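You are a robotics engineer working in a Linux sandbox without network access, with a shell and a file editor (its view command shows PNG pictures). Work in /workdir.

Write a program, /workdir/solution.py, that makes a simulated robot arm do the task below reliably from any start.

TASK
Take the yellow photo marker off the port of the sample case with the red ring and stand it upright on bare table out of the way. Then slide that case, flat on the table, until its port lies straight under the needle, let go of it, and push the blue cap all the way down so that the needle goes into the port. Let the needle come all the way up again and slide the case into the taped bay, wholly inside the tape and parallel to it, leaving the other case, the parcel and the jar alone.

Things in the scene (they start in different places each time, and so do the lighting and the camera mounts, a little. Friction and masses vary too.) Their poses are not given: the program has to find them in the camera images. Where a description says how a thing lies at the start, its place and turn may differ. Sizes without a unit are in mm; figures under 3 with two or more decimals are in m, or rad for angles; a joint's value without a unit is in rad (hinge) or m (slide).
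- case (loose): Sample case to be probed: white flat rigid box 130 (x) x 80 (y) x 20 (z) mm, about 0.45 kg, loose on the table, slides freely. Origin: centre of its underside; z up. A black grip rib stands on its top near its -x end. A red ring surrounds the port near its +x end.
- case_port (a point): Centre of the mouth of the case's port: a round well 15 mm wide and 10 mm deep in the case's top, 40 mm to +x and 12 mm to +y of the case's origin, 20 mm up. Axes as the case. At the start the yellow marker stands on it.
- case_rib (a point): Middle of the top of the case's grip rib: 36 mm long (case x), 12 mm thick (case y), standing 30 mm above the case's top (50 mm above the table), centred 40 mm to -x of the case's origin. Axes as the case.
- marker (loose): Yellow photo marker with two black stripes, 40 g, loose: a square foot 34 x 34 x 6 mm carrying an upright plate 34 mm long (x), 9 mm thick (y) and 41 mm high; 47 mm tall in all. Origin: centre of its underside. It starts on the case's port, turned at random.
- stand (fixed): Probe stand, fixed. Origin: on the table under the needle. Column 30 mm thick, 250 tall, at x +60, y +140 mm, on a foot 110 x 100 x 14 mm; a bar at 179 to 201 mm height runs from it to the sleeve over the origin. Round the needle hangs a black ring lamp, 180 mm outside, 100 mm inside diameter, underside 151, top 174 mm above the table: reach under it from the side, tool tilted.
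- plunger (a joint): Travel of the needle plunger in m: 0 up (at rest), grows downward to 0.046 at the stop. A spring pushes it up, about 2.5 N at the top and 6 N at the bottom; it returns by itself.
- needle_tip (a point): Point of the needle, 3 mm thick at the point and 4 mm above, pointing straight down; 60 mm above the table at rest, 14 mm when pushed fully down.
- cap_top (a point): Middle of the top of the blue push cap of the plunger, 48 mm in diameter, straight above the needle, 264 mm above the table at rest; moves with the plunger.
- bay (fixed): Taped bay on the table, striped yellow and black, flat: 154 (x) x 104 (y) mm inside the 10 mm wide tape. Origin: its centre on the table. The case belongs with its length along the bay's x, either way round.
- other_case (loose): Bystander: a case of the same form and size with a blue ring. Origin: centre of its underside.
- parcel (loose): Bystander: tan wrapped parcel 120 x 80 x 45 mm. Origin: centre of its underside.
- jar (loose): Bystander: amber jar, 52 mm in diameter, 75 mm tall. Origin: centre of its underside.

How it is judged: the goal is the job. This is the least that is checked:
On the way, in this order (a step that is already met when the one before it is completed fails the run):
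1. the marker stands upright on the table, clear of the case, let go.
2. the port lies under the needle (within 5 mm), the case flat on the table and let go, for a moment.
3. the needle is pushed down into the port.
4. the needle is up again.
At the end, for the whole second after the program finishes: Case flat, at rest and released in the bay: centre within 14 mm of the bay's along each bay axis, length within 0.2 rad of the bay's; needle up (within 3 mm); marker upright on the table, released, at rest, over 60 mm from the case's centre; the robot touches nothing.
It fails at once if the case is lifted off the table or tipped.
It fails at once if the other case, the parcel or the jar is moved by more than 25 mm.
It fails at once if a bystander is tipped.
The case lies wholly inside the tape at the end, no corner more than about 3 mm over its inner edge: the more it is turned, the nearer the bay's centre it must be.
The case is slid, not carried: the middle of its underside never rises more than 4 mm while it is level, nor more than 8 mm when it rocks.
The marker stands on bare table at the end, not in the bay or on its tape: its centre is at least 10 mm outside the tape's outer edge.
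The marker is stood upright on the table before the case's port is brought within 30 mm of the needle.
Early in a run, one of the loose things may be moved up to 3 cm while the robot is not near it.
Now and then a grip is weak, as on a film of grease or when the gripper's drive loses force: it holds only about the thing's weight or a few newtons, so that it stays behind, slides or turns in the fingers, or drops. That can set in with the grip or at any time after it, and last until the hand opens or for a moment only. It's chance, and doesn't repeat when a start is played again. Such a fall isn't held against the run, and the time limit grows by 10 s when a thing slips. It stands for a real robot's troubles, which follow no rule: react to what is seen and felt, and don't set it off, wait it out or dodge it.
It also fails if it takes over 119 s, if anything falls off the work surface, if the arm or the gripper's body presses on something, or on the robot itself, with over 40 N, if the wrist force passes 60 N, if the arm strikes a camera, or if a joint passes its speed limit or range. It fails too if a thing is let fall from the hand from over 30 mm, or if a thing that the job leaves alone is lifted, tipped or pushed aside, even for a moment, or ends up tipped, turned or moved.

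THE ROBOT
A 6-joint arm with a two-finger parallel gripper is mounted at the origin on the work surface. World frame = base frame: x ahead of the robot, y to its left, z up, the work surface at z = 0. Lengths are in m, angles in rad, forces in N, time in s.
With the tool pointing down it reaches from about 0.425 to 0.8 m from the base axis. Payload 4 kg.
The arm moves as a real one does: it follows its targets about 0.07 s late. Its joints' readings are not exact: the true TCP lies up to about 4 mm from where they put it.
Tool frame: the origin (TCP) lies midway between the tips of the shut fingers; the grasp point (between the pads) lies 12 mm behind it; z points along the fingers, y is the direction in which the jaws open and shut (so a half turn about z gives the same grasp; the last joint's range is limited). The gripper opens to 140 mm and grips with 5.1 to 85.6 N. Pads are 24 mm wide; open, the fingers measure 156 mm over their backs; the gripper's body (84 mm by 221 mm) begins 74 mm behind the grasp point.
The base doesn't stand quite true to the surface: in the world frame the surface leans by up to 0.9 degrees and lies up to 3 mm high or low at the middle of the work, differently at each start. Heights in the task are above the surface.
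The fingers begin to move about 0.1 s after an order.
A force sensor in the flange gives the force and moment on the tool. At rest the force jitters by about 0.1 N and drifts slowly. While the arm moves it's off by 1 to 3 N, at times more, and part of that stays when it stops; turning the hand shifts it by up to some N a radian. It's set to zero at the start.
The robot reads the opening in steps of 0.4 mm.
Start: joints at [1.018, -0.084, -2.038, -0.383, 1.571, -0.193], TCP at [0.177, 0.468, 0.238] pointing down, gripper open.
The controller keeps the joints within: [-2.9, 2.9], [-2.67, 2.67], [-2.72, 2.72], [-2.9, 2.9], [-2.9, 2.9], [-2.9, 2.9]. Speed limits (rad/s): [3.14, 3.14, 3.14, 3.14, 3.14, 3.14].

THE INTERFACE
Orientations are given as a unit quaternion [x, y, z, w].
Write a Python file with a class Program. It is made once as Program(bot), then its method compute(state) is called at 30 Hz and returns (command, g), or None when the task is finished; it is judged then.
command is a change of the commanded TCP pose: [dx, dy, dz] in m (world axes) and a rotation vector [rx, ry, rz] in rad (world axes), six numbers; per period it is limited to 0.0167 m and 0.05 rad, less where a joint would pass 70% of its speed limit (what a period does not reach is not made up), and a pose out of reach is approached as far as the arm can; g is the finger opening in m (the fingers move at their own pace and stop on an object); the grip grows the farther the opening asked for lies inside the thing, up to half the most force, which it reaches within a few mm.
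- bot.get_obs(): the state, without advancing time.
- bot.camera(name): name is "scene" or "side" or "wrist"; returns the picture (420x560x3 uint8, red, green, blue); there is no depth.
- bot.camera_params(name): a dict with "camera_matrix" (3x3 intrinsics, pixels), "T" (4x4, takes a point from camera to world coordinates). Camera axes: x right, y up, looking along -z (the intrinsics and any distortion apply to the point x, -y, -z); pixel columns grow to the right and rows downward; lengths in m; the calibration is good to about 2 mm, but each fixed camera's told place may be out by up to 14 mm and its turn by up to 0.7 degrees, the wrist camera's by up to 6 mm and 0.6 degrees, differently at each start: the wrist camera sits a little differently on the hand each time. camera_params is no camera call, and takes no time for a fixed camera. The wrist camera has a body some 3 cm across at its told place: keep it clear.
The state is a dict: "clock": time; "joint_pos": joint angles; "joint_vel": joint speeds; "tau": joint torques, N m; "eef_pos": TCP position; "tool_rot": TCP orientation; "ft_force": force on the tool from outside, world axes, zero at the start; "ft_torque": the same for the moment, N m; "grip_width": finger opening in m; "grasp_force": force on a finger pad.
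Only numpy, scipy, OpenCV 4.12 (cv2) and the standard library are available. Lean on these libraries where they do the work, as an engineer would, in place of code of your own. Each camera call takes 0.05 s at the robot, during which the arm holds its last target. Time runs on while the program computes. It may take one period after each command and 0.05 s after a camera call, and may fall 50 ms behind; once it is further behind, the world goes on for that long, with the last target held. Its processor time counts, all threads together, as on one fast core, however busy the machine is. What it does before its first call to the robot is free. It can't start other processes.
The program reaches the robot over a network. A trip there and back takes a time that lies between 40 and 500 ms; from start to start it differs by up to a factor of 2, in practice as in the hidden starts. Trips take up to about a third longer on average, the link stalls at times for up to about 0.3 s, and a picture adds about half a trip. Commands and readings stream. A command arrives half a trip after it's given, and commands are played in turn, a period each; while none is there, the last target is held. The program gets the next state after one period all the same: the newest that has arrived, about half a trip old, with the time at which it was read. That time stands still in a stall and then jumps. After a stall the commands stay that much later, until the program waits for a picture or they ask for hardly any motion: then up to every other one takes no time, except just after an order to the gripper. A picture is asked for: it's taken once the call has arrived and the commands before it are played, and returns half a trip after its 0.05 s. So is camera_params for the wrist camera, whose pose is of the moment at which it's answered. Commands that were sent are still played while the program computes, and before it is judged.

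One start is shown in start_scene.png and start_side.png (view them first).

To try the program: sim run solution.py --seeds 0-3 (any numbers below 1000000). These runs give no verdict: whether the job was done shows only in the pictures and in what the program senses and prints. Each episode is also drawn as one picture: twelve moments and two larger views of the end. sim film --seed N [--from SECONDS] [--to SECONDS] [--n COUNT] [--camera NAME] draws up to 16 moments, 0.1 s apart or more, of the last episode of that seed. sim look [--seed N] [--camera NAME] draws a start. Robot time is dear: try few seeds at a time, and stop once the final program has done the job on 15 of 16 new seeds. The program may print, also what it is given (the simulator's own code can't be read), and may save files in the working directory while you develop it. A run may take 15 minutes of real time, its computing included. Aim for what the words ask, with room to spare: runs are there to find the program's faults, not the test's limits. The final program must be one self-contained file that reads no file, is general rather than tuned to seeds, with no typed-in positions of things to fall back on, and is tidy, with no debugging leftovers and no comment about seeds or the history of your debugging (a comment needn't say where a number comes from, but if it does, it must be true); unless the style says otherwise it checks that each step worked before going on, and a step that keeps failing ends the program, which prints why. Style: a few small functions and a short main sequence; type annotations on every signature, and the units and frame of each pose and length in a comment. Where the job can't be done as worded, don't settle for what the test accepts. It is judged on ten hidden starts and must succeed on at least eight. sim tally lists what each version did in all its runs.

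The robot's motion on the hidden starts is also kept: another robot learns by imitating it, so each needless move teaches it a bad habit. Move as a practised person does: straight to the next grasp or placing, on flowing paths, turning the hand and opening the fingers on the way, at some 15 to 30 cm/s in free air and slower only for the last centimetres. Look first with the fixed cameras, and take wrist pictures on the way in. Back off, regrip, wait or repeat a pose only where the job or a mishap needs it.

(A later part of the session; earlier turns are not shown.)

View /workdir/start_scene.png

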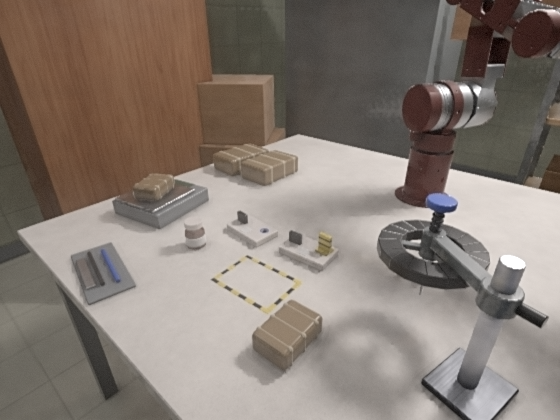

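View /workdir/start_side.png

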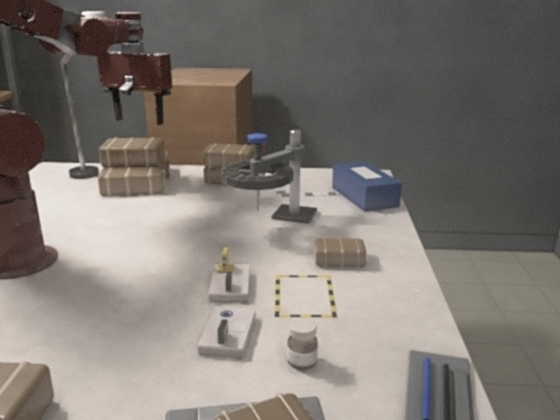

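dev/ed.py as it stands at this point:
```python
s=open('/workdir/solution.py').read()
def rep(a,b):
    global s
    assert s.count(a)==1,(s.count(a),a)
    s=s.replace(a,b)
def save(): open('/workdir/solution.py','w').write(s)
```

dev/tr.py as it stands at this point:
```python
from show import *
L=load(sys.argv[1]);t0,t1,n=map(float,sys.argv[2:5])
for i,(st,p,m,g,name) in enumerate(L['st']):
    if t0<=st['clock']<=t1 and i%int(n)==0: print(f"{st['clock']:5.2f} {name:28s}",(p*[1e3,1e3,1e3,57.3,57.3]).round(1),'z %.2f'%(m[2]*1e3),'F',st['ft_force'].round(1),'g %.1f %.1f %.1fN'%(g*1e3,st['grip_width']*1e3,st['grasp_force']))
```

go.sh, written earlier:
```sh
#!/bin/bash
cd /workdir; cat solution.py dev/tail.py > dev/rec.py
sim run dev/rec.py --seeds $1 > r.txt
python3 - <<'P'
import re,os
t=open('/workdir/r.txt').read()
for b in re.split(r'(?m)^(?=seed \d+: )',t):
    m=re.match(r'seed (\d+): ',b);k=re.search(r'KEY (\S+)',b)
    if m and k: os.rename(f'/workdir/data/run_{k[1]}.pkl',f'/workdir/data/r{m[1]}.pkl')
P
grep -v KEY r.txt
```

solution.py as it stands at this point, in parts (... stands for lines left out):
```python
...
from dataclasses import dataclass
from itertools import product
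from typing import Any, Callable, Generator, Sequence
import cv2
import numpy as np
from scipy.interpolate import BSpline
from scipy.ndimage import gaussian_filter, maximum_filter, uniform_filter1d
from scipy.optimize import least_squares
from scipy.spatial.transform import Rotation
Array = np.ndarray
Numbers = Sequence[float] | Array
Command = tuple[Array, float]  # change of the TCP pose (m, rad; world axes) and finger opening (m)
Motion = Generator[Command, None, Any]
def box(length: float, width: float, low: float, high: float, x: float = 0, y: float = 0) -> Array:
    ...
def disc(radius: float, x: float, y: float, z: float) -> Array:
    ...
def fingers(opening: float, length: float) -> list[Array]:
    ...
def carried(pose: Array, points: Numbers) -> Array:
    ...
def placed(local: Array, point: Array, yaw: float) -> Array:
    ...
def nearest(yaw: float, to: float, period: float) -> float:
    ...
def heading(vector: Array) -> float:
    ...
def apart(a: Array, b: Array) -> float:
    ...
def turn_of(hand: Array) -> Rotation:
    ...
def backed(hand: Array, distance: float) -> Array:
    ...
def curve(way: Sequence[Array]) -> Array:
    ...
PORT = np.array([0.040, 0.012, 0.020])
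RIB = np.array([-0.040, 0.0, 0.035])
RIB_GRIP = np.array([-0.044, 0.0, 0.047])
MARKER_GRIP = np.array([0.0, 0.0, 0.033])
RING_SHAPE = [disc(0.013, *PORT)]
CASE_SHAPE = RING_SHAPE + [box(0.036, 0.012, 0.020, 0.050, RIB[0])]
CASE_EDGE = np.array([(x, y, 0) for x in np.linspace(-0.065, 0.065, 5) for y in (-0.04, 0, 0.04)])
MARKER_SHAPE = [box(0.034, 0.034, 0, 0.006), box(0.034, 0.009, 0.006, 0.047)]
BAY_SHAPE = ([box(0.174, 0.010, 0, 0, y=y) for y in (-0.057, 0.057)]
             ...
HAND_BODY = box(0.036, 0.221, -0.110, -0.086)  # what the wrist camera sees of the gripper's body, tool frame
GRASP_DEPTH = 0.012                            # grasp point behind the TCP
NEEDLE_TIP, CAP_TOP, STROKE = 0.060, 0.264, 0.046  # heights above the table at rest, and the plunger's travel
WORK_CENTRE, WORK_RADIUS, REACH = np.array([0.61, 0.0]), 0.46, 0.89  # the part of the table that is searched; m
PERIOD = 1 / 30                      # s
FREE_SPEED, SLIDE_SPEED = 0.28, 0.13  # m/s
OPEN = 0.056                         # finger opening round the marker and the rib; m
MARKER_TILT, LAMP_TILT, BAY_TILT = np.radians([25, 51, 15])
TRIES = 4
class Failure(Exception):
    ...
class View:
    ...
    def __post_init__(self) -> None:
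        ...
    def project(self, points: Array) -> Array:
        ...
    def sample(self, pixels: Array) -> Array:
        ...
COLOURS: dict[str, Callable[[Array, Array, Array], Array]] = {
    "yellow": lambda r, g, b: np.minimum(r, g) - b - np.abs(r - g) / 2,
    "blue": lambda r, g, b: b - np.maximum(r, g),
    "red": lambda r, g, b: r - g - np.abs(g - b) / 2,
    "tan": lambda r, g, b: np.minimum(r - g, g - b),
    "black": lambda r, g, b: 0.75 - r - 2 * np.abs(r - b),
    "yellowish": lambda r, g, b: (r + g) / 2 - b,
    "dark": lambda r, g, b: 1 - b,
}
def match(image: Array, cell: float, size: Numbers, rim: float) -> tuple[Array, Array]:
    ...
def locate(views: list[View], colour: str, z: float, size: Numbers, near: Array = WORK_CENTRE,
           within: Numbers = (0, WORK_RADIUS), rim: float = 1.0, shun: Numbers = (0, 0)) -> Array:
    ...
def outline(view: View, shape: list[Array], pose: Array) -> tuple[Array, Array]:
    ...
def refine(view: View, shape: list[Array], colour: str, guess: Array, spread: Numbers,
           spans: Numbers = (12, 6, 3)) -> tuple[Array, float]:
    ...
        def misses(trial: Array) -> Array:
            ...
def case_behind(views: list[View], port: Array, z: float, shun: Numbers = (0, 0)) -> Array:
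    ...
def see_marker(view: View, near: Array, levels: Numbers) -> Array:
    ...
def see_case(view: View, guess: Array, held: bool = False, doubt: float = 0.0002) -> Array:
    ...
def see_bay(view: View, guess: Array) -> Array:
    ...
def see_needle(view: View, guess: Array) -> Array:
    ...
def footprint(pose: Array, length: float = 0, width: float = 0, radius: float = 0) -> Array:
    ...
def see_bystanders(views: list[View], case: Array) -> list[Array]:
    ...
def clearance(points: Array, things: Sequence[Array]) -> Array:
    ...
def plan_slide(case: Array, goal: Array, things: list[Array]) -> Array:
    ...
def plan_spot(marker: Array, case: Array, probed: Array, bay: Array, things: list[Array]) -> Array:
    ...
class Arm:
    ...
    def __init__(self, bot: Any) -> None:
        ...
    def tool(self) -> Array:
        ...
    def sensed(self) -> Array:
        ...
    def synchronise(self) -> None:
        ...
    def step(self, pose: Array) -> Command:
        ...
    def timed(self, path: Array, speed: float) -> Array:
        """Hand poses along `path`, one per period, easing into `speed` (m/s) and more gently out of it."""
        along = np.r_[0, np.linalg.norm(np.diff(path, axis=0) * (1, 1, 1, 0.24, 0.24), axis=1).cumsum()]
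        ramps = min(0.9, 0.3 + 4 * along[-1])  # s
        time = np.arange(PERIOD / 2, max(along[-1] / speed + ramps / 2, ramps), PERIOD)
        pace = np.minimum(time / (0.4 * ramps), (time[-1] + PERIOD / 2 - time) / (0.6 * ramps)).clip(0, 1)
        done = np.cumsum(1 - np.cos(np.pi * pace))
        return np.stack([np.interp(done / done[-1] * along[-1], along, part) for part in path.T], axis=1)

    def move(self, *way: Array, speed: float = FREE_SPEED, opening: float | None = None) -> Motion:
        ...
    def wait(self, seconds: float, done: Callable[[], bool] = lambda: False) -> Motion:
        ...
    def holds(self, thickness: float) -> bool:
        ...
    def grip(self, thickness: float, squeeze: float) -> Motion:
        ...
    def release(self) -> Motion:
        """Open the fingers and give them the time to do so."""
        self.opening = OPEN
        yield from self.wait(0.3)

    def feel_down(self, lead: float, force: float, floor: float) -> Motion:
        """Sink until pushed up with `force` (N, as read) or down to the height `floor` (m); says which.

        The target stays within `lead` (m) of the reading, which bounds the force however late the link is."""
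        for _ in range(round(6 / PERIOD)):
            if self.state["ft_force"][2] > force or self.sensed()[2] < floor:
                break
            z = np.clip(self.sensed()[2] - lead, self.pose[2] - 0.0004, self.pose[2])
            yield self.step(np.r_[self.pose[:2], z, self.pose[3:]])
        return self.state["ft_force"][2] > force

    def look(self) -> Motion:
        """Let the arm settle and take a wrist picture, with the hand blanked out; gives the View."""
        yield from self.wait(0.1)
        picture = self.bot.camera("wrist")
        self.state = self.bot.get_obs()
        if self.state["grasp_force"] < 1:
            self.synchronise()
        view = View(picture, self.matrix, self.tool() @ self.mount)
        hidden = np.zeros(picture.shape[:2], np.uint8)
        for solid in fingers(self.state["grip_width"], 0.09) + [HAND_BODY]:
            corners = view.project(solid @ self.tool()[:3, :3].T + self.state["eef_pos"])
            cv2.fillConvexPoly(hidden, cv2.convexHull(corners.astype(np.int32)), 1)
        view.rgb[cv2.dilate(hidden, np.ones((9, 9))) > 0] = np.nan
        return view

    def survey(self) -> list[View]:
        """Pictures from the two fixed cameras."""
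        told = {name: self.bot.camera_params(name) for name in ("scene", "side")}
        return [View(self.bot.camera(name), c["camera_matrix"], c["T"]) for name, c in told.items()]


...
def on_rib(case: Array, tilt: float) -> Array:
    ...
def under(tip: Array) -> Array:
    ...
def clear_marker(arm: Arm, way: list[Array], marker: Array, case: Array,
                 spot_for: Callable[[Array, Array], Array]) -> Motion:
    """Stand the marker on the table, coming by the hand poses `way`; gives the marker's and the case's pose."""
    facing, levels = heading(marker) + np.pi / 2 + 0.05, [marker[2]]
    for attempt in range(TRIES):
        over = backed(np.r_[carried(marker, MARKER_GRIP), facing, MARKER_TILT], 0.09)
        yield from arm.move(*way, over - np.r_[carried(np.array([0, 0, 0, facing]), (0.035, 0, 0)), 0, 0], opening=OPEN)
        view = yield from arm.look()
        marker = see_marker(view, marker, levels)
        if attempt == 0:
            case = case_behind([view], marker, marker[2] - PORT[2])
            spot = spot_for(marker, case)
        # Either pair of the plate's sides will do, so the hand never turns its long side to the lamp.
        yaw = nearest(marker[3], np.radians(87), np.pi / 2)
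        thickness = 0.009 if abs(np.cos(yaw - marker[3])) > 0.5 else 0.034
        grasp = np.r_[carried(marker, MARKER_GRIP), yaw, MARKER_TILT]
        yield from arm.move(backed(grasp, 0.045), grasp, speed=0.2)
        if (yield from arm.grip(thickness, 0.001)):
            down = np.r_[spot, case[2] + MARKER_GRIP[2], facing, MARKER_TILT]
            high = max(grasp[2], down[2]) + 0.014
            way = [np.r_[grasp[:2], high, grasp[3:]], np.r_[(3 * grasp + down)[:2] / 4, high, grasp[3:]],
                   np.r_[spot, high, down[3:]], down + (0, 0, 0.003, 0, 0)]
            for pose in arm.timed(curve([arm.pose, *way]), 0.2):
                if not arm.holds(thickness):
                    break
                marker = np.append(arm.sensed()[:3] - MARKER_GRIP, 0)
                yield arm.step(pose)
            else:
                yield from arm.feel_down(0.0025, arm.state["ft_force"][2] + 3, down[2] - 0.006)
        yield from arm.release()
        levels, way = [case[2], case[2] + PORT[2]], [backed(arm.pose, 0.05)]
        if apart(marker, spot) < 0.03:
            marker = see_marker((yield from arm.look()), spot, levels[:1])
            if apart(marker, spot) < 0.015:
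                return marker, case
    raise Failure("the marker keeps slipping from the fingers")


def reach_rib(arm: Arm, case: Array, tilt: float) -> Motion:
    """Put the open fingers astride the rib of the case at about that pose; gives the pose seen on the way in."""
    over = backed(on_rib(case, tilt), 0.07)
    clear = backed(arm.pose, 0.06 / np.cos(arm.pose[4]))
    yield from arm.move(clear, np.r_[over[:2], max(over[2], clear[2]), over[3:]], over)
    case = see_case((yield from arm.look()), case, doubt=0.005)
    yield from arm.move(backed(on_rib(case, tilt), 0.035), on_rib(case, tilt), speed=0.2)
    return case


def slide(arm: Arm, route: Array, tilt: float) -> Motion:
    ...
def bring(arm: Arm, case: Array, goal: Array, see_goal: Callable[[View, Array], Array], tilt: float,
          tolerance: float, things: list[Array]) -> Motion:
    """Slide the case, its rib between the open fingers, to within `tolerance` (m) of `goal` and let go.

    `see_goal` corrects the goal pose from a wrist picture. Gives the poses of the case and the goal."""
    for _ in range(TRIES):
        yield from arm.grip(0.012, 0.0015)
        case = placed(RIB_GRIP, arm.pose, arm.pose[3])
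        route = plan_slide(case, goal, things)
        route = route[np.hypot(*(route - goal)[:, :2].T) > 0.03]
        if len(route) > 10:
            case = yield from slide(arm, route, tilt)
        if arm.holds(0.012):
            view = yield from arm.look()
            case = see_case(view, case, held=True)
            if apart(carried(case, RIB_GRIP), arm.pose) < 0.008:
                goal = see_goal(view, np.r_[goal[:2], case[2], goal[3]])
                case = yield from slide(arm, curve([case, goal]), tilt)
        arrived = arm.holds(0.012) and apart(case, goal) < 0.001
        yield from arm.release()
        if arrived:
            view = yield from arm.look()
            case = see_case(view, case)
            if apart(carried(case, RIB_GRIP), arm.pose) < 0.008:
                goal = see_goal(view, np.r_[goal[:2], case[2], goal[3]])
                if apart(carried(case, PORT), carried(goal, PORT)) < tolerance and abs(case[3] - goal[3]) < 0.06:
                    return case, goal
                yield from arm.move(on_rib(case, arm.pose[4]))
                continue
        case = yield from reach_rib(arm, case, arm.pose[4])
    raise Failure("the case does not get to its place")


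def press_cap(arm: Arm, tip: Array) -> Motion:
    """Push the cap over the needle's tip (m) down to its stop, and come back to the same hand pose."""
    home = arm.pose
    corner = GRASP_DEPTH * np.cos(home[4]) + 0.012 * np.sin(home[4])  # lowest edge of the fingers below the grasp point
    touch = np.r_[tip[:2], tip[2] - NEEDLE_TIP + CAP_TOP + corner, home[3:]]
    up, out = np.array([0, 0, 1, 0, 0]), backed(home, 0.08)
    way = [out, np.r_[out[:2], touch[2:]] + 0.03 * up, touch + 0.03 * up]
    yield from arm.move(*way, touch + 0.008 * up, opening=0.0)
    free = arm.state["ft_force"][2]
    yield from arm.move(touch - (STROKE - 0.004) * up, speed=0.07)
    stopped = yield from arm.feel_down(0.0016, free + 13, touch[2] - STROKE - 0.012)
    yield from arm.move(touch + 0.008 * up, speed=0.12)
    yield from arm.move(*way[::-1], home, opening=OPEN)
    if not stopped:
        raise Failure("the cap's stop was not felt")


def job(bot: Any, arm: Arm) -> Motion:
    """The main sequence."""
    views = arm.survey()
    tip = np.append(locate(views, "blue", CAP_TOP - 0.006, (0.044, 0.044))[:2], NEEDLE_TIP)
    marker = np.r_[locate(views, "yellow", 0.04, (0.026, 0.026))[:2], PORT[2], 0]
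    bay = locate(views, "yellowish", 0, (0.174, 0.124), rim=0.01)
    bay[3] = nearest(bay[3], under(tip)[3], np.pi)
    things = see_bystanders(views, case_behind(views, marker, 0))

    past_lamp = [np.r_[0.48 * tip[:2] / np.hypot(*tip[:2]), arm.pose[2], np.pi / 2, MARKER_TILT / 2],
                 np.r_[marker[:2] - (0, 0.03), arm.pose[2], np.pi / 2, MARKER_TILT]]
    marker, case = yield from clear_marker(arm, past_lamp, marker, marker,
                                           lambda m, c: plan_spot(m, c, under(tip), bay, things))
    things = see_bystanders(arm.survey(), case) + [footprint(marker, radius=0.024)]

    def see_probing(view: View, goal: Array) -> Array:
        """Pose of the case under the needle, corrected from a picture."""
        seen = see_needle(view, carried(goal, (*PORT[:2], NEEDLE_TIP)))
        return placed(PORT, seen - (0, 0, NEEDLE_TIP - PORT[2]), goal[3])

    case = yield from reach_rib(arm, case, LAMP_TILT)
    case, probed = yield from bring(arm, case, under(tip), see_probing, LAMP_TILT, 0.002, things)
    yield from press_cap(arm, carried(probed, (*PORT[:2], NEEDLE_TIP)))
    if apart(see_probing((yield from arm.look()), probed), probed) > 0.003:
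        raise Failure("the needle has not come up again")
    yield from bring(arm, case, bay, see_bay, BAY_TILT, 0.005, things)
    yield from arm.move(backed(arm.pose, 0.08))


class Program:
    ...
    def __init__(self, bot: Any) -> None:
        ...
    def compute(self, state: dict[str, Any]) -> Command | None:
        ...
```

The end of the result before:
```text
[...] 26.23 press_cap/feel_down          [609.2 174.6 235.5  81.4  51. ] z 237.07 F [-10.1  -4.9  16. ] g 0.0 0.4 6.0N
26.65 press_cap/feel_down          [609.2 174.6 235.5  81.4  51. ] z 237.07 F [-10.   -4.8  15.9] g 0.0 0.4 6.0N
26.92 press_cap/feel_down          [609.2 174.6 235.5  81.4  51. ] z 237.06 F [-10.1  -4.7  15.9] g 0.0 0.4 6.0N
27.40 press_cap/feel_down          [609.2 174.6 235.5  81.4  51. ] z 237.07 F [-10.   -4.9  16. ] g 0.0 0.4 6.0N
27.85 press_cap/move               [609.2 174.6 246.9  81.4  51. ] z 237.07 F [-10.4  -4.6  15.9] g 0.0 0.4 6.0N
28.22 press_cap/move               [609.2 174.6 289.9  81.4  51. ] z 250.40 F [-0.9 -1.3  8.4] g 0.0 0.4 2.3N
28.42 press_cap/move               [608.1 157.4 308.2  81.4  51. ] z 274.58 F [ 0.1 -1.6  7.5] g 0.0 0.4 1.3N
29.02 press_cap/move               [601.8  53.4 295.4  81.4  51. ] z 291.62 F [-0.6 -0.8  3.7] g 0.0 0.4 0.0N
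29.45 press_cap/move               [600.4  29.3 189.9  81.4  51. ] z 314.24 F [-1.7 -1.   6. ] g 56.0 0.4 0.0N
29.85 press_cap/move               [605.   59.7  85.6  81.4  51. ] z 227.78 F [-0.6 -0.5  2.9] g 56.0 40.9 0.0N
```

```bash
cd /workdir/dev; python3 - <<'E'
from ed import *
rep('''        if self.state["grasp_force"] < 1:
            self.synchronise()
''','')
rep('''        """Pictures from the two fixed cameras."""
        told = {name: self.bot.camera_params(name) for name in ("scene", "side")}
        return [View(self.bot.camera(name), c["camera_matrix"], c["T"]) for name, c in told.items()]
''','''        """Pictures from the two fixed cameras; the arm must be in free air."""
        told = {name: self.bot.camera_params(name) for name in ("scene", "side")}
        views = [View(self.bot.camera(name), c["camera_matrix"], c["T"]) for name, c in told.items()]
        self.state = self.bot.get_obs()
        self.synchronise()
        return views
''')
rep('''    views = arm.survey()
''','''    yield from arm.wait(0.1)
    views = arm.survey()
''')
rep('''        return np.stack([np.interp(done / done[-1] * along[-1], along, part) for part in path.T], axis=1)
''','''        poses = np.stack([np.interp(done / done[-1] * along[-1], along, part) for part in path.T], axis=1)
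        return uniform_filter1d(np.r_[path[[0, 0]], poses, path[[-1, -1]]], 5, axis=0, mode="nearest")
''')
rep('ramps = min(0.9, 0.3 + 4 * along[-1])','ramps = min(0.9, 0.25 + 4 * along[-1])')
rep('''        for _ in range(round(6 / PERIOD)):
''','''        for leeway in np.linspace(lead, 1.5 * lead, round(5 / PERIOD)):
''')
rep('self.sensed()[2] - lead,','self.sensed()[2] - leeway,')
rep('The target stays within `lead` (m) of the reading','The target stays about `lead` (m) below the reading')
rep('''    home = arm.pose
''','''    home, free = arm.pose, arm.state["ft_force"][2]
''')
rep('''    free = arm.state["ft_force"][2]
''','')
rep('(STROKE - 0.004)','(STROKE - 0.002)')
rep('feel_down(0.0016, free + 13','feel_down(0.002, free + 10')
rep('''    yield from arm.move(touch + 0.008 * up, speed=0.12)
''','''    print('PRESS',(arm.sensed()[2]-touch[2])*1e3)
    yield from arm.move(touch + 0.008 * up, speed=0.12)
''')
rep('arm.grip(0.012, 0.0015)','arm.grip(0.012, 0.0005)')
rep('arm.grip(thickness, 0.001)','arm.grip(thickness, 0.0005)')
rep('feel_down(0.0025, arm.state["ft_force"][2] + 3','feel_down(0.0015, arm.state["ft_force"][2] + 4')
rep('grasp, speed=0.2)','grasp, speed=0.2, opening=thickness + 0.022)')
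rep('on_rib(case, tilt), speed=0.2)','on_rib(case, tilt), speed=0.2, opening=0.034)')
save()
E
./go.sh 0; python3 show.py 0; python3 tr.py 0 0 2.6 3;echo; python3 tr.py 0 4.6 11 6;echo;  python3 tr.py 0 14.3 18.8 5;echo; python3 tr.py 0 25 40 4
```

View /workdir/m0.png

```text
seed 0: ran (38.76 s, 0.36 s of it while the program computed)
  peaks (forces smoothed over 0.04 s; joint_speed as a share of its limit): {'wrist_N': 14.67, 'joint_speed': 0.47}
  printed:
    mount (array([-0.0031,  0.0012, -0.0031, -0.0092]), np.float64(0.7425742574257426))
      1.5 see_bystanders 0.11s [[0.515, -0.293, 1.133], [0.749, 0.038, 0.0], [0.702, -0.295, 0.0]] []
      5.3 see_marker 0.26s [ 0.5171 -0.0181  0.02    0.7815] [0.92, 0.9, 0.9, 0.64, 0.64, 0.38]
      5.3 plan_spot 0.06s [0.4271 0.0519] []
     11.4 see_marker 0.22s [0.4284 0.0524 0.     1.5727] [0.96, 0.64, 0.31, 0.28, 0.26, 0.24]
     12.3 see_bystanders 0.12s [[0.516, -0.291, 1.126], [0.749, 0.038, 0.0], [0.702, -0.295, 0.0]] []
     14.4 see_case 0.06s [ 0.5313 -0.0568  0.0003  1.591 ] [0.88]
     18.2 see_case 0.03s [0.596  0.0937 0.0014 1.4457] [1.0]
     18.2 see_needle 0.01s [0.6085 0.1771 0.0614] []
     19.8 see_case 0.06s [0.6149 0.1372 0.0015 1.4278] [0.85]
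     19.8 see_needle 0.02s [0.6102 0.1767 0.0615] []
     21.4 see_case 0.04s [0.6144 0.1374 0.0015 1.4278] [1.0]
     21.4 see_needle 0.02s [0.6091 0.176  0.0615] []
     22.8 see_case 0.06s [0.6153 0.1354 0.0012 1.4295] [0.85]
     22.8 see_needle 0.02s [0.6094 0.1765 0.0612] []
    PRESS -44.99544892038173
     30.7 see_needle 0.02s [0.6094 0.1768 0.0612] []
     35.0 see_case 0.03s [ 0.6553 -0.1101 -0.0024  1.2688] [0.85]
     35.0 see_bay 0.18s [ 0.6858 -0.1172 -0.0016  1.2464] [0.72]
     36.4 see_case 0.04s [ 0.6867 -0.1172 -0.0025  1.2552] [0.89]
     36.4 see_bay 0.12s [ 0.6862 -0.117  -0.0006  1.2482] [0.97]
seed 0 drawn, picture: /workdir/pics/film_23_0.png
1 run
 0.53 wait                         [174.1 463.9 244.6  69.3  -0.8] z 244.63 F [-0.2  0.2  0.1] g 140.0 140.5 0.0N
 1.47 clear_marker/move            [176.4 467.6 250.2  69.3  -0. ] z 250.22 F [ 0.   0.1 -0.1] g 140.0 140.2 0.0N
 1.66 clear_marker/move            [177.1 466.7 250.2  69.4  -0. ] z 250.43 F [ 0.3 -0.  -0. ] g 140.0 140.2 0.0N
 1.78 clear_marker/move            [181.8 461.1 250.2  69.7   0.2] z 250.48 F [-0.6  0.  -0.5] g 140.0 140.2 0.0N
 1.85 clear_marker/move            [193.1 447.7 250.2  70.5   0.7] z 250.50 F [ 0.4  0.5 -0.4] g 140.0 140.2 0.0N
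 1.99 clear_marker/move            [209.2 428.4 250.2  71.7   1.4] z 250.76 F [-0.2  1.2 -0.3] g 140.0 140.2 0.0N
 2.05 clear_marker/move            [226.6 407.4 250.2  72.9   2.2] z 250.99 F [-0.2  1.3 -0.1] g 140.0 140.2 0.0N
 2.15 clear_marker/move            [244.  386.2 250.2  74.2   3. ] z 250.64 F [-1.9  2.3 -0.8] g 140.0 140.2 0.0N
 2.27 clear_marker/move            [261.3 365.  250.2  75.4   3.8] z 250.77 F [ 4.5 -5.3  0.2] g 140.0 140.2 0.0N
 2.40 clear_marker/move            [278.5 343.8 250.2  76.6   4.6] z 251.40 F [-0.2  1.2 -0.5] g 140.0 140.2 0.0N
 2.48 clear_marker/move            [295.6 322.4 250.2  77.8   5.5] z 250.94 F [-2.2  1.  -0.6] g 140.0 140.2 0.0N
 2.55 clear_marker/move            [312.6 301.  250.2  79.    6.3] z 251.31 F [-0.1 -0.1  0.2] g 140.0 140.2 0.0N

 4.68 clear_marker/move            [513.9 -98.8 134.8  90.   25. ] z 175.66 F [-2.8 -1.9  3. ] g 56.0 55.8 0.0N
 4.87 clear_marker/look/wait       [513.9 -98.9 134.6  90.   25. ] z 143.79 F [-1.6 -0.9  1.2] g 56.0 55.8 0.0N
 5.53 clear_marker/move            [513.8 -97.7 133.8  89.2  25. ] z 135.12 F [-1.9 -0.4  1.9] g 56.0 55.8 0.0N
 5.75 clear_marker/move            [512.5 -88.7 128.2  83.2  25. ] z 135.05 F [-1.9 -0.5  2.1] g 56.0 55.8 0.0N
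 5.94 clear_marker/move            [510.9 -75.4 119.2  74.6  25. ] z 133.34 F [-0.8 -0.7  2.5] g 56.0 55.8 0.0N
 6.11 clear_marker/move            [509.8 -61.8 108.8  66.   25. ] z 129.29 F [-1.2 -1.2  2.8] g 31.0 55.8 0.0N
 6.35 clear_marker/move            [509.6 -47.7  96.4  57.7  25. ] z 119.53 F [-0.7 -0.5  3.3] g 31.0 55.8 0.0N
 6.55 clear_marker/move            [510.9 -33.1  80.   49.9  25. ] z 109.52 F [-1.1 -1.5  1.9] g 31.0 33.2 0.0N
 6.75 clear_marker/move            [514.6 -21.6  61.5  45.4  25. ] z 97.34 F [ 0.8 -0.9  2.8] g 31.0 31.0 0.0N
 6.93 clear_marker/move            [517.  -18.2  53.3  44.8  25. ] z 82.21 F [ 1.1 -0.5  3.4] g 31.0 31.0 0.0N
 7.15 clear_marker/grip/wait       [517.1 -18.1  53.   44.8  25. ] z 60.32 F [1.7 0.1 2.4] g 8.5 31.0 0.0N
 7.33 clear_marker/grip/wait       [517.1 -18.1  53.   44.8  25. ] z 53.69 F [ 2.2 -0.8  1.9] g 8.5 31.0 0.0N
 7.50 clear_marker/grip/wait       [517.1 -18.1  53.   44.8  25. ] z 53.95 F [ 1.7 -1.4  2. ] g 8.5 31.0 0.0N
 7.74 clear_marker                 [517.1 -18.1  53.   44.8  25. ] z 53.84 F [ 1.2 -0.5  3.8] g 8.5 9.1 5.5N
 7.95 clear_marker                 [515.9 -17.1  58.8  44.8  25. ] z 53.92 F [ 2.6 -0.9  3.1] g 8.5 8.8 18.2N
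 8.15 clear_marker                 [497.4  -2.7  67.   47.   25. ] z 53.92 F [ 2.7 -1.   3.8] g 8.5 8.8 18.2N
 8.35 clear_marker                 [480.6  10.4  67.   55.   25. ] z 61.45 F [ 2.1 -3.2  2.6] g 8.5 8.8 18.2N
 8.53 clear_marker                 [466.6  21.3  67.   63.6  25. ] z 67.06 F [0.9 0.7 1.2] g 8.5 8.8 18.2N
 8.75 clear_marker                 [453.5  31.5  66.4  72.4  25. ] z 67.55 F [0.9 0.1 2.9] g 8.5 8.8 18.2N
 8.91 clear_marker                 [440.5  41.6  62.4  81.   25. ] z 66.90 F [ 0.1 -1.1  1.8] g 8.5 8.8 18.2N
 9.13 clear_marker                 [430.   49.7  50.5  88.1  25. ] z 66.50 F [-0.  -0.5  2.3] g 8.5 8.8 18.2N
 9.35 clear_marker                 [427.2  51.9  37.7  90.   25. ] z 62.17 F [-0.4 -0.3  1.7] g 8.5 8.8 18.2N
 9.56 clear_marker                 [427.1  51.9  36.   90.   25. ] z 49.80 F [-1.  -0.1  2. ] g 8.5 8.8 18.2N
 9.72 clear_marker/feel_down       [427.1  51.9  36.   90.   25. ] z 37.65 F [-2.1 -0.3  0.5] g 8.5 8.8 18.2N
 9.95 clear_marker/feel_down       [427.1  51.9  34.4  90.   25. ] z 36.21 F [-1.7 -0.3  2.4] g 8.5 8.8 18.2N
10.15 clear_marker/feel_down       [427.1  51.9  34.4  90.   25. ] z 36.03 F [-1.8 -0.   2.1] g 8.5 8.8 18.2N
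10.33 clear_marker/feel_down       [427.1  51.9  33.1  90.   25. ] z 34.77 F [-1.6 -0.4  1.9] g 8.5 8.8 18.2N
10.55 clear_marker/feel_down       [427.1  51.9  33.1  90.   25. ] z 34.73 F [-2.3 -0.2  4.8] g 8.5 8.8 18.3N
10.68 clear_marker/release/wait    [427.1  51.9  33.1  90.   25. ] z 34.65 F [-3.1 -0.4 11.6] g 56.0 8.8 18.8N
10.95 clear_marker/look/wait       [427.1  51.9  33.1  90.   25. ] z 34.67 F [-3.5 -0.3 11.1] g 56.0 8.8 18.7N

14.43 reach_rib/move               [ 539.9 -162.7   90.6   93.7   51. ] z 90.44 F [-2.2 -1.4  3.7] g 56.0 55.8 0.0N
14.63 reach_rib/move               [ 537.3 -148.5   81.6   92.8   51. ] z 90.89 F [-2.3 -1.9  3.7] g 56.0 55.8 0.0N
14.78 reach_rib/move               [ 533.6 -122.1   63.6   91.6   51. ] z 91.06 F [-2.2 -1.5  3.9] g 34.0 55.8 0.0N
14.97 reach_rib/move               [ 532.3 -104.    49.9   91.2   51. ] z 81.21 F [-2.5 -1.7  4.5] g 34.0 55.8 0.0N
15.07 reach_rib/move               [ 532.2 -100.8   47.3   91.2   51. ] z 70.75 F [-2.7 -0.8  4.8] g 34.0 53.3 0.0N
15.29 bring/grip/wait              [ 532.2 -100.8   47.3   91.2   51. ] z 50.26 F [-2.3  0.2  2.9] g 11.5 34.3 0.0N
15.47 bring/grip/wait              [ 532.2 -100.8   47.3   91.2   51. ] z 48.56 F [-1.9 -2.   4. ] g 11.5 33.9 0.0N
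15.62 bring/grip/wait              [ 532.2 -100.8   47.3   91.2   51. ] z 48.08 F [-1.5 -1.4  3.8] g 11.5 27.7 0.0N
15.74 bring/grip/wait              [ 532.2 -100.8   47.3   91.2   51. ] z 47.84 F [-2.8 -1.9  4.5] g 11.5 13.1 0.5N
15.95 bring/slide                  [ 532.4 -100.3   47.3   91.1   51. ] z 47.77 F [-2.6 -1.8  6.2] g 11.5 12.0 17.5N
16.10 bring/slide                  [535.4 -92.6  47.3  90.7  51. ] z 47.77 F [-2.7 -2.1  7.6] g 11.5 12.0 17.5N
16.28 bring/slide                  [542.2 -74.9  47.3  89.7  51. ] z 47.76 F [-5.2 -2.1 10.1] g 11.5 12.0 17.5N
16.40 bring/slide                  [549.8 -55.3  47.3  88.7  51. ] z 47.76 F [-5.1 -5.8 11.8] g 11.5 12.0 17.7N
16.58 bring/slide                  [557.4 -35.7  47.4  87.6  51. ] z 47.90 F [-2.9 -4.8 10.6] g 11.5 12.0 17.9N
16.79 bring/slide                  [565.  -16.   47.6  86.5  51. ] z 48.06 F [-2.6 -3.6 10.6] g 11.5 12.0 17.9N
16.96 bring/slide                  [572.6   3.6  47.7  85.4  51. ] z 48.22 F [-3.3 -5.4 10.7] g 11.5 12.0 18.0N
17.13 bring/slide                  [580.1  23.1  47.9  84.3  51. ] z 48.40 F [-2.8 -3.5  9.5] g 11.5 12.0 17.9N
17.31 bring/slide                  [586.5  39.8  48.1  83.4  51. ] z 48.57 F [-3.7 -3.6  7.2] g 11.5 12.0 17.9N
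17.45 bring/slide                  [589.9  48.5  48.2  82.9  51. ] z 48.70 F [-3.  -3.7  6.6] g 11.5 12.0 17.9N
17.63 bring/slide                  [590.5  50.3  48.4  82.8  51. ] z 48.86 F [-2.1 -2.   6.9] g 11.5 12.0 18.0N
17.76 bring/look/wait              [590.6  50.3  48.4  82.8  51. ] z 48.93 F [-2.9 -2.8  7.9] g 11.5 12.0 18.0N
18.32 bring/slide                  [592.1  54.1  48.5  82.7  51. ] z 48.98 F [-1.  -4.1  8.6] g 11.5 12.0 18.0N
18.51 bring/slide                  [599.3  72.   48.5  82.   51. ] z 48.98 F [-1.5 -3.9  9.5] g 11.5 12.0 18.0N
18.68 bring/slide                  [606.   88.8  48.5  81.3  51. ] z 48.97 F [-3.6 -4.7 10.3] g 11.5 12.0 17.8N

25.08 press_cap/move               [609.4 176.5 280.1  81.2  51. ] z 293.26 F [-1.2  0.2  2.5] g 0.0 0.4 0.0N
25.18 press_cap/move               [609.4 176.5 270.7  81.2  51. ] z 288.53 F [-1.6 -1.5  2.8] g 0.0 0.4 0.0N
25.32 press_cap/move               [609.4 176.5 261.3  81.2  51. ] z 290.00 F [-1.5 -0.7  4.6] g 0.0 0.4 0.0N
25.48 press_cap/move               [609.4 176.5 251.9  81.2  51. ] z 287.82 F [-1.1 -0.8  5.6] g 0.0 0.4 0.0N
25.62 press_cap/move               [609.4 176.5 243.1  81.2  51. ] z 277.18 F [-2.2 -2.9  7.6] g 0.0 0.4 1.7N
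25.75 press_cap/move               [609.4 176.5 238.6  81.2  51. ] z 268.03 F [-2.2 -2.1  9.2] g 0.0 0.4 2.0N
25.78 press_cap/move               [609.4 176.5 238.1  81.2  51. ] z 265.71 F [-2.  -1.5  8.5] g 0.0 0.4 2.1N
26.02 press_cap/feel_down          [609.4 176.5 238.1  81.2  51. ] z 248.60 F [-2.5 -1.5  9.8] g 0.0 0.4 2.7N
26.14 press_cap/feel_down          [609.4 176.5 238.1  81.2  51. ] z 241.67 F [-0.1 -1.5  8.4] g 0.0 0.4 2.9N
26.27 press_cap/feel_down          [609.4 176.5 236.9  81.2  51. ] z 238.83 F [-1.9 -1.4  9.6] g 0.0 0.4 3.0N
26.41 press_cap/feel_down          [609.4 176.5 236.6  81.2  51. ] z 238.77 F [-2.8 -1.7  9.7] g 0.0 0.4 3.0N
26.54 press_cap/feel_down          [609.4 176.5 236.6  81.2  51. ] z 238.80 F [-3.3 -1.4 10.2] g 0.0 0.4 3.0N
26.69 press_cap/feel_down          [609.4 176.5 235.5  81.2  51. ] z 237.37 F [-2.3 -1.1  9.6] g 0.0 0.4 3.0N
26.82 press_cap/feel_down          [609.4 176.5 235.2  81.2  51. ] z 237.40 F [-3.2 -1.8 10. ] g 0.0 0.4 3.0N
26.92 press_cap/feel_down          [609.4 176.5 235.2  81.2  51. ] z 237.46 F [-3.3 -1.7 10. ] g 0.0 0.4 3.0N
26.92 press_cap/feel_down          [609.4 176.5 235.2  81.2  51. ] z 237.46 F [-3.3 -1.7 10. ] g 0.0 0.4 3.0N
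27.19 press_cap/move               [609.4 176.5 236.8  81.2  51. ] z 237.08 F [-10.1  -4.2  15.8] g 0.0 0.4 5.9N
27.36 press_cap/move               [609.4 176.5 247.8  81.2  51. ] z 237.09 F [-10.   -4.1  15.5] g 0.0 0.4 5.9N
27.44 press_cap/move               [609.4 176.5 263.4  81.2  51. ] z 237.09 F [-10.1  -3.9  15.6] g 0.0 0.4 5.9N
27.63 press_cap/move               [609.4 176.5 278.7  81.2  51. ] z 240.02 F [ 3.1 -0.2  8.3] g 0.0 0.4 2.7N
27.73 press_cap/move               [609.4 176.5 288.3  81.2  51. ] z 249.99 F [ 0.6 -0.9  7.8] g 0.0 0.4 2.3N
27.88 press_cap/move               [609.4 176.5 290.1  81.2  51. ] z 269.00 F [ 1.7 -1.3  6.6] g 0.0 0.4 1.6N
28.01 press_cap/move               [609.4 176.5 290.5  81.2  51. ] z 282.19 F [ 1.2 -1.2  6.4] g 0.0 0.4 1.1N
28.14 press_cap/move               [609.2 172.7 297.3  81.2  51. ] z 287.46 F [-1.1 -0.8  3.5] g 0.0 0.4 0.0N
28.26 press_cap/move               [607.6 150.3 307.8  81.2  51. ] z 288.05 F [-1.6 -0.7  3.2] g 0.0 0.4 0.0N
28.42 press_cap/move               [605.1 114.6 311.7  81.2  51. ] z 290.44 F [-2.1 -0.3  3.4] g 0.0 0.4 0.0N
28.42 press_cap/move               [602.5  78.3 307.   81.2  51. ] z 290.44 F [-2.1 -0.3  3.4] g 0.0 0.4 0.0N
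28.68 press_cap/move               [600.5  49.6 285.6  81.2  51. ] z 311.67 F [ 0.1 -4.6  7.9] g 56.0 0.4 0.0N
28.82 press_cap/move               [599.5  34.8 252.2  81.2  51. ] z 307.25 F [-1.1 -2.8  3.5] g 56.0 0.4 0.0N
28.95 press_cap/move               [599.1  30.  215.5  81.2  51. ] z 307.70 F [-1.4 -0.8  3.6] g 56.0 0.4 0.0N
29.06 press_cap/move               [599.3  30.9 178.4  81.2  51. ] z 311.40 F [-1.1  0.7  6.7] g 56.0 0.4 0.0N
29.18 press_cap/move               [600.2  36.5 141.7  81.2  51. ] z 301.01 F [-1.1 -3.2  5.8] g 56.0 0.4 0.0N
29.34 press_cap/move               [602.   48.  106.6  81.2  51. ] z 264.52 F [-1.3 -1.3  5.7] g 56.0 17.5 0.0N
29.48 press_cap/move               [604.6  64.8  76.7  81.2  51. ] z 224.75 F [-1.1 -0.8  3.9] g 56.0 48.2 0.0N
29.62 press_cap/move               [607.   80.7  57.7  81.2  51. ] z 185.18 F [-2.5  0.   2.3] g 56.0 55.5 0.0N
29.73 press_cap/move               [608.3  89.1  49.8  81.2  51. ] z 157.37 F [-2.2 -1.2  3.3] g 56.0 55.8 0.0N
29.86 press_cap/move               [608.6  90.9  48.3  81.2  51. ] z 121.36 F [-1.1 -0.8  3.6] g 56.0 55.8 0.0N
30.02 look/wait                    [608.6  91.   48.3  81.2  51. ] z 80.52 F [-2.1 -1.6  3.5] g 56.0 55.8 0.0N
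30.77 bring/grip/wait              [608.6  91.   48.3  81.2  51. ] z 48.60 F [-1. -1.  4.] g 11.5 55.8 0.0N
30.88 bring/grip/wait              [608.6  91.   48.3  81.2  51. ] z 48.49 F [-1.3 -1.3  4.4] g 11.5 55.8 0.0N
31.00 bring/grip/wait              [608.6  91.   48.3  81.2  51. ] z 48.42 F [-1.4 -1.5  4.3] g 11.5 55.8 0.0N
31.15 bring/grip/wait              [608.6  91.   48.3  81.2  51. ] z 48.38 F [-1.2 -1.4  4.3] g 11.5 38.7 0.0N
31.32 bring/grip/wait              [608.6  91.   48.3  81.2  51. ] z 48.36 F [-1.2 -1.2  4.3] g 11.5 13.1 0.0N
31.43 bring/slide                  [608.5  90.8  47.8  81.2  51. ] z 48.35 F [-1.3 -1.6  4.4] g 11.5 12.0 17.9N
31.57 bring/slide                  [606.9  87.8  47.9  81.1  50.6] z 48.35 F [-1.7 -1.8  4.7] g 11.5 12.0 18.1N
31.71 bring/slide                  [601.9  78.1  47.8  80.8  49.4] z 48.34 F [-2.5 -1.4  4.5] g 11.5 12.0 18.1N
31.82 bring/slide                  [595.4  64.4  47.8  80.4  47.7] z 48.35 F [-0.4 -0.4  4.5] g 11.5 12.0 18.1N
31.82 bring/slide                  [589.3  50.1  47.8  80.   45.9] z 48.35 F [-0.4 -0.4  4.5] g 11.5 12.0 18.1N
32.11 bring/slide                  [584.   35.7  47.7  79.5  44. ] z 48.23 F [-1.4 -2.3  3.3] g 11.5 12.0 18.2N
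32.22 bring/slide                  [579.4  21.2  47.6  79.1  42.1] z 48.14 F [-0.1  3.6  5.1] g 11.5 12.0 18.1N
32.38 bring/slide                  [575.7   6.5  47.4  78.6  40.1] z 47.88 F [-0.8 -0.3  3.4] g 11.5 12.0 18.1N
32.51 bring/slide                  [572.9  -8.2  47.2  78.2  38.1] z 47.72 F [-0.5  1.   2.6] g 11.5 12.0 18.1N
32.64 bring/slide                  [571.1 -23.   47.2  77.7  36.1] z 47.70 F [-0.9 -0.2  3.1] g 11.5 12.0 18.0N
32.77 bring/slide                  [570.3 -37.8  46.9  77.2  34. ] z 47.45 F [-0.6  0.5  3.6] g 11.5 12.0 18.0N
32.91 bring/slide                  [570.7 -52.5  46.7  76.7  31.9] z 47.23 F [-0.6  0.3  1.8] g 11.5 12.0 18.0N
33.05 bring/slide                  [572.7 -67.   46.6  76.2  29.7] z 47.07 F [-0.6  1.   2.2] g 11.5 12.0 18.0N
33.17 bring/slide                  [576.7 -81.   46.3  75.7  27.6] z 46.81 F [0.3 1.2 2.9] g 11.5 12.0 18.0N
33.26 bring/slide                  [582.8 -94.4  46.2  75.2  25.4] z 46.68 F [0.6 1.5 2.2] g 11.5 12.0 18.1N
33.43 bring/slide                  [ 590.8 -106.9   46.1   74.7   23.3] z 46.64 F [-1.6  0.7  2.4] g 11.5 12.0 18.0N
33.54 bring/slide                  [ 600.4 -118.4   46.8   74.2   21.3] z 47.27 F [-1.6  0.1  2.4] g 11.5 12.0 18.1N
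33.69 bring/slide                  [ 611.3 -129.    46.2   73.7   19.4] z 46.69 F [-1.2  1.4  1.4] g 11.5 12.0 18.2N
33.84 bring/slide                  [ 623.1 -138.5   45.6   73.3   17.6] z 46.13 F [0.1 0.8 1.4] g 11.5 12.0 18.1N
33.97 bring/slide                  [ 633.6 -145.9   45.8   73.    16.1] z 46.26 F [-1.9  0.6  1.4] g 11.5 12.0 18.0N
34.11 bring/slide                  [ 640.  -150.    45.9   72.8   15.3] z 46.40 F [-1.2  0.9  1.7] g 11.5 12.0 18.1N
34.23 bring/slide                  [ 642.3 -151.4   44.9   72.7   15. ] z 45.36 F [-1.6  0.2  0.4] g 11.5 12.0 18.0N
34.37 bring/slide                  [ 642.5 -151.5   44.7   72.7   15. ] z 45.19 F [-1.   0.1  2.9] g 11.5 12.0 18.1N
34.98 bring/slide                  [ 642.5 -151.5   44.5   72.7   15. ] z 45.01 F [-1.   0.5  3.2] g 11.5 12.0 18.2N
35.13 bring/slide                  [ 647.  -152.6   44.5   72.5   15. ] z 45.01 F [-0.6  0.3  3.1] g 11.5 12.0 18.2N
35.27 bring/slide                  [ 661.2 -155.8   44.5   71.9   15. ] z 45.01 F [-1.1  0.1  3.2] g 11.5 12.0 18.2N
35.42 bring/slide                  [ 670.8 -158.1   44.5   71.5   15. ] z 44.99 F [-3.7  0.5  5.8] g 11.5 12.0 18.2N
35.58 bring/slide                  [ 672.1 -158.4   44.4   71.4   15. ] z 44.94 F [-6.3  0.8  7.8] g 11.5 12.0 18.5N
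35.69 bring/release/wait           [ 672.1 -158.4   44.4   71.4   15. ] z 44.90 F [-1.6  0.8  5.6] g 56.0 12.0 18.3N
35.85 bring/release/wait           [ 672.1 -158.4   44.4   71.4   15. ] z 44.83 F [-2.7  0.7  7.2] g 56.0 12.0 18.5N
35.97 bring/look/wait              [ 672.1 -158.4   44.4   71.4   15. ] z 44.83 F [-2.7  0.3  7.2] g 56.0 12.0 18.5N
36.59 move                         [ 671.8 -159.1   47.2   71.4   15. ] z 44.19 F [-0.2  0.3  1.6] g 56.0 55.8 0.0N
36.71 move                         [ 670.  -164.6   68.9   71.4   15. ] z 44.26 F [-0.5  0.2  1.1] g 56.0 55.8 0.0N
36.86 move                         [ 667.2 -172.8  101.2   71.4   15. ] z 44.40 F [-0.4 -0.1  1.3] g 56.0 55.8 0.0N
36.98 move                         [ 665.7 -177.3  118.8   71.4   15. ] z 48.35 F [ 1.1  1.  -0.2] g 56.0 55.8 0.0N
37.10 move                         [ 665.5 -178.   121.7   71.4   15. ] z 69.28 F [-0.3 -0.8  0. ] g 56.0 55.8 0.0N
```

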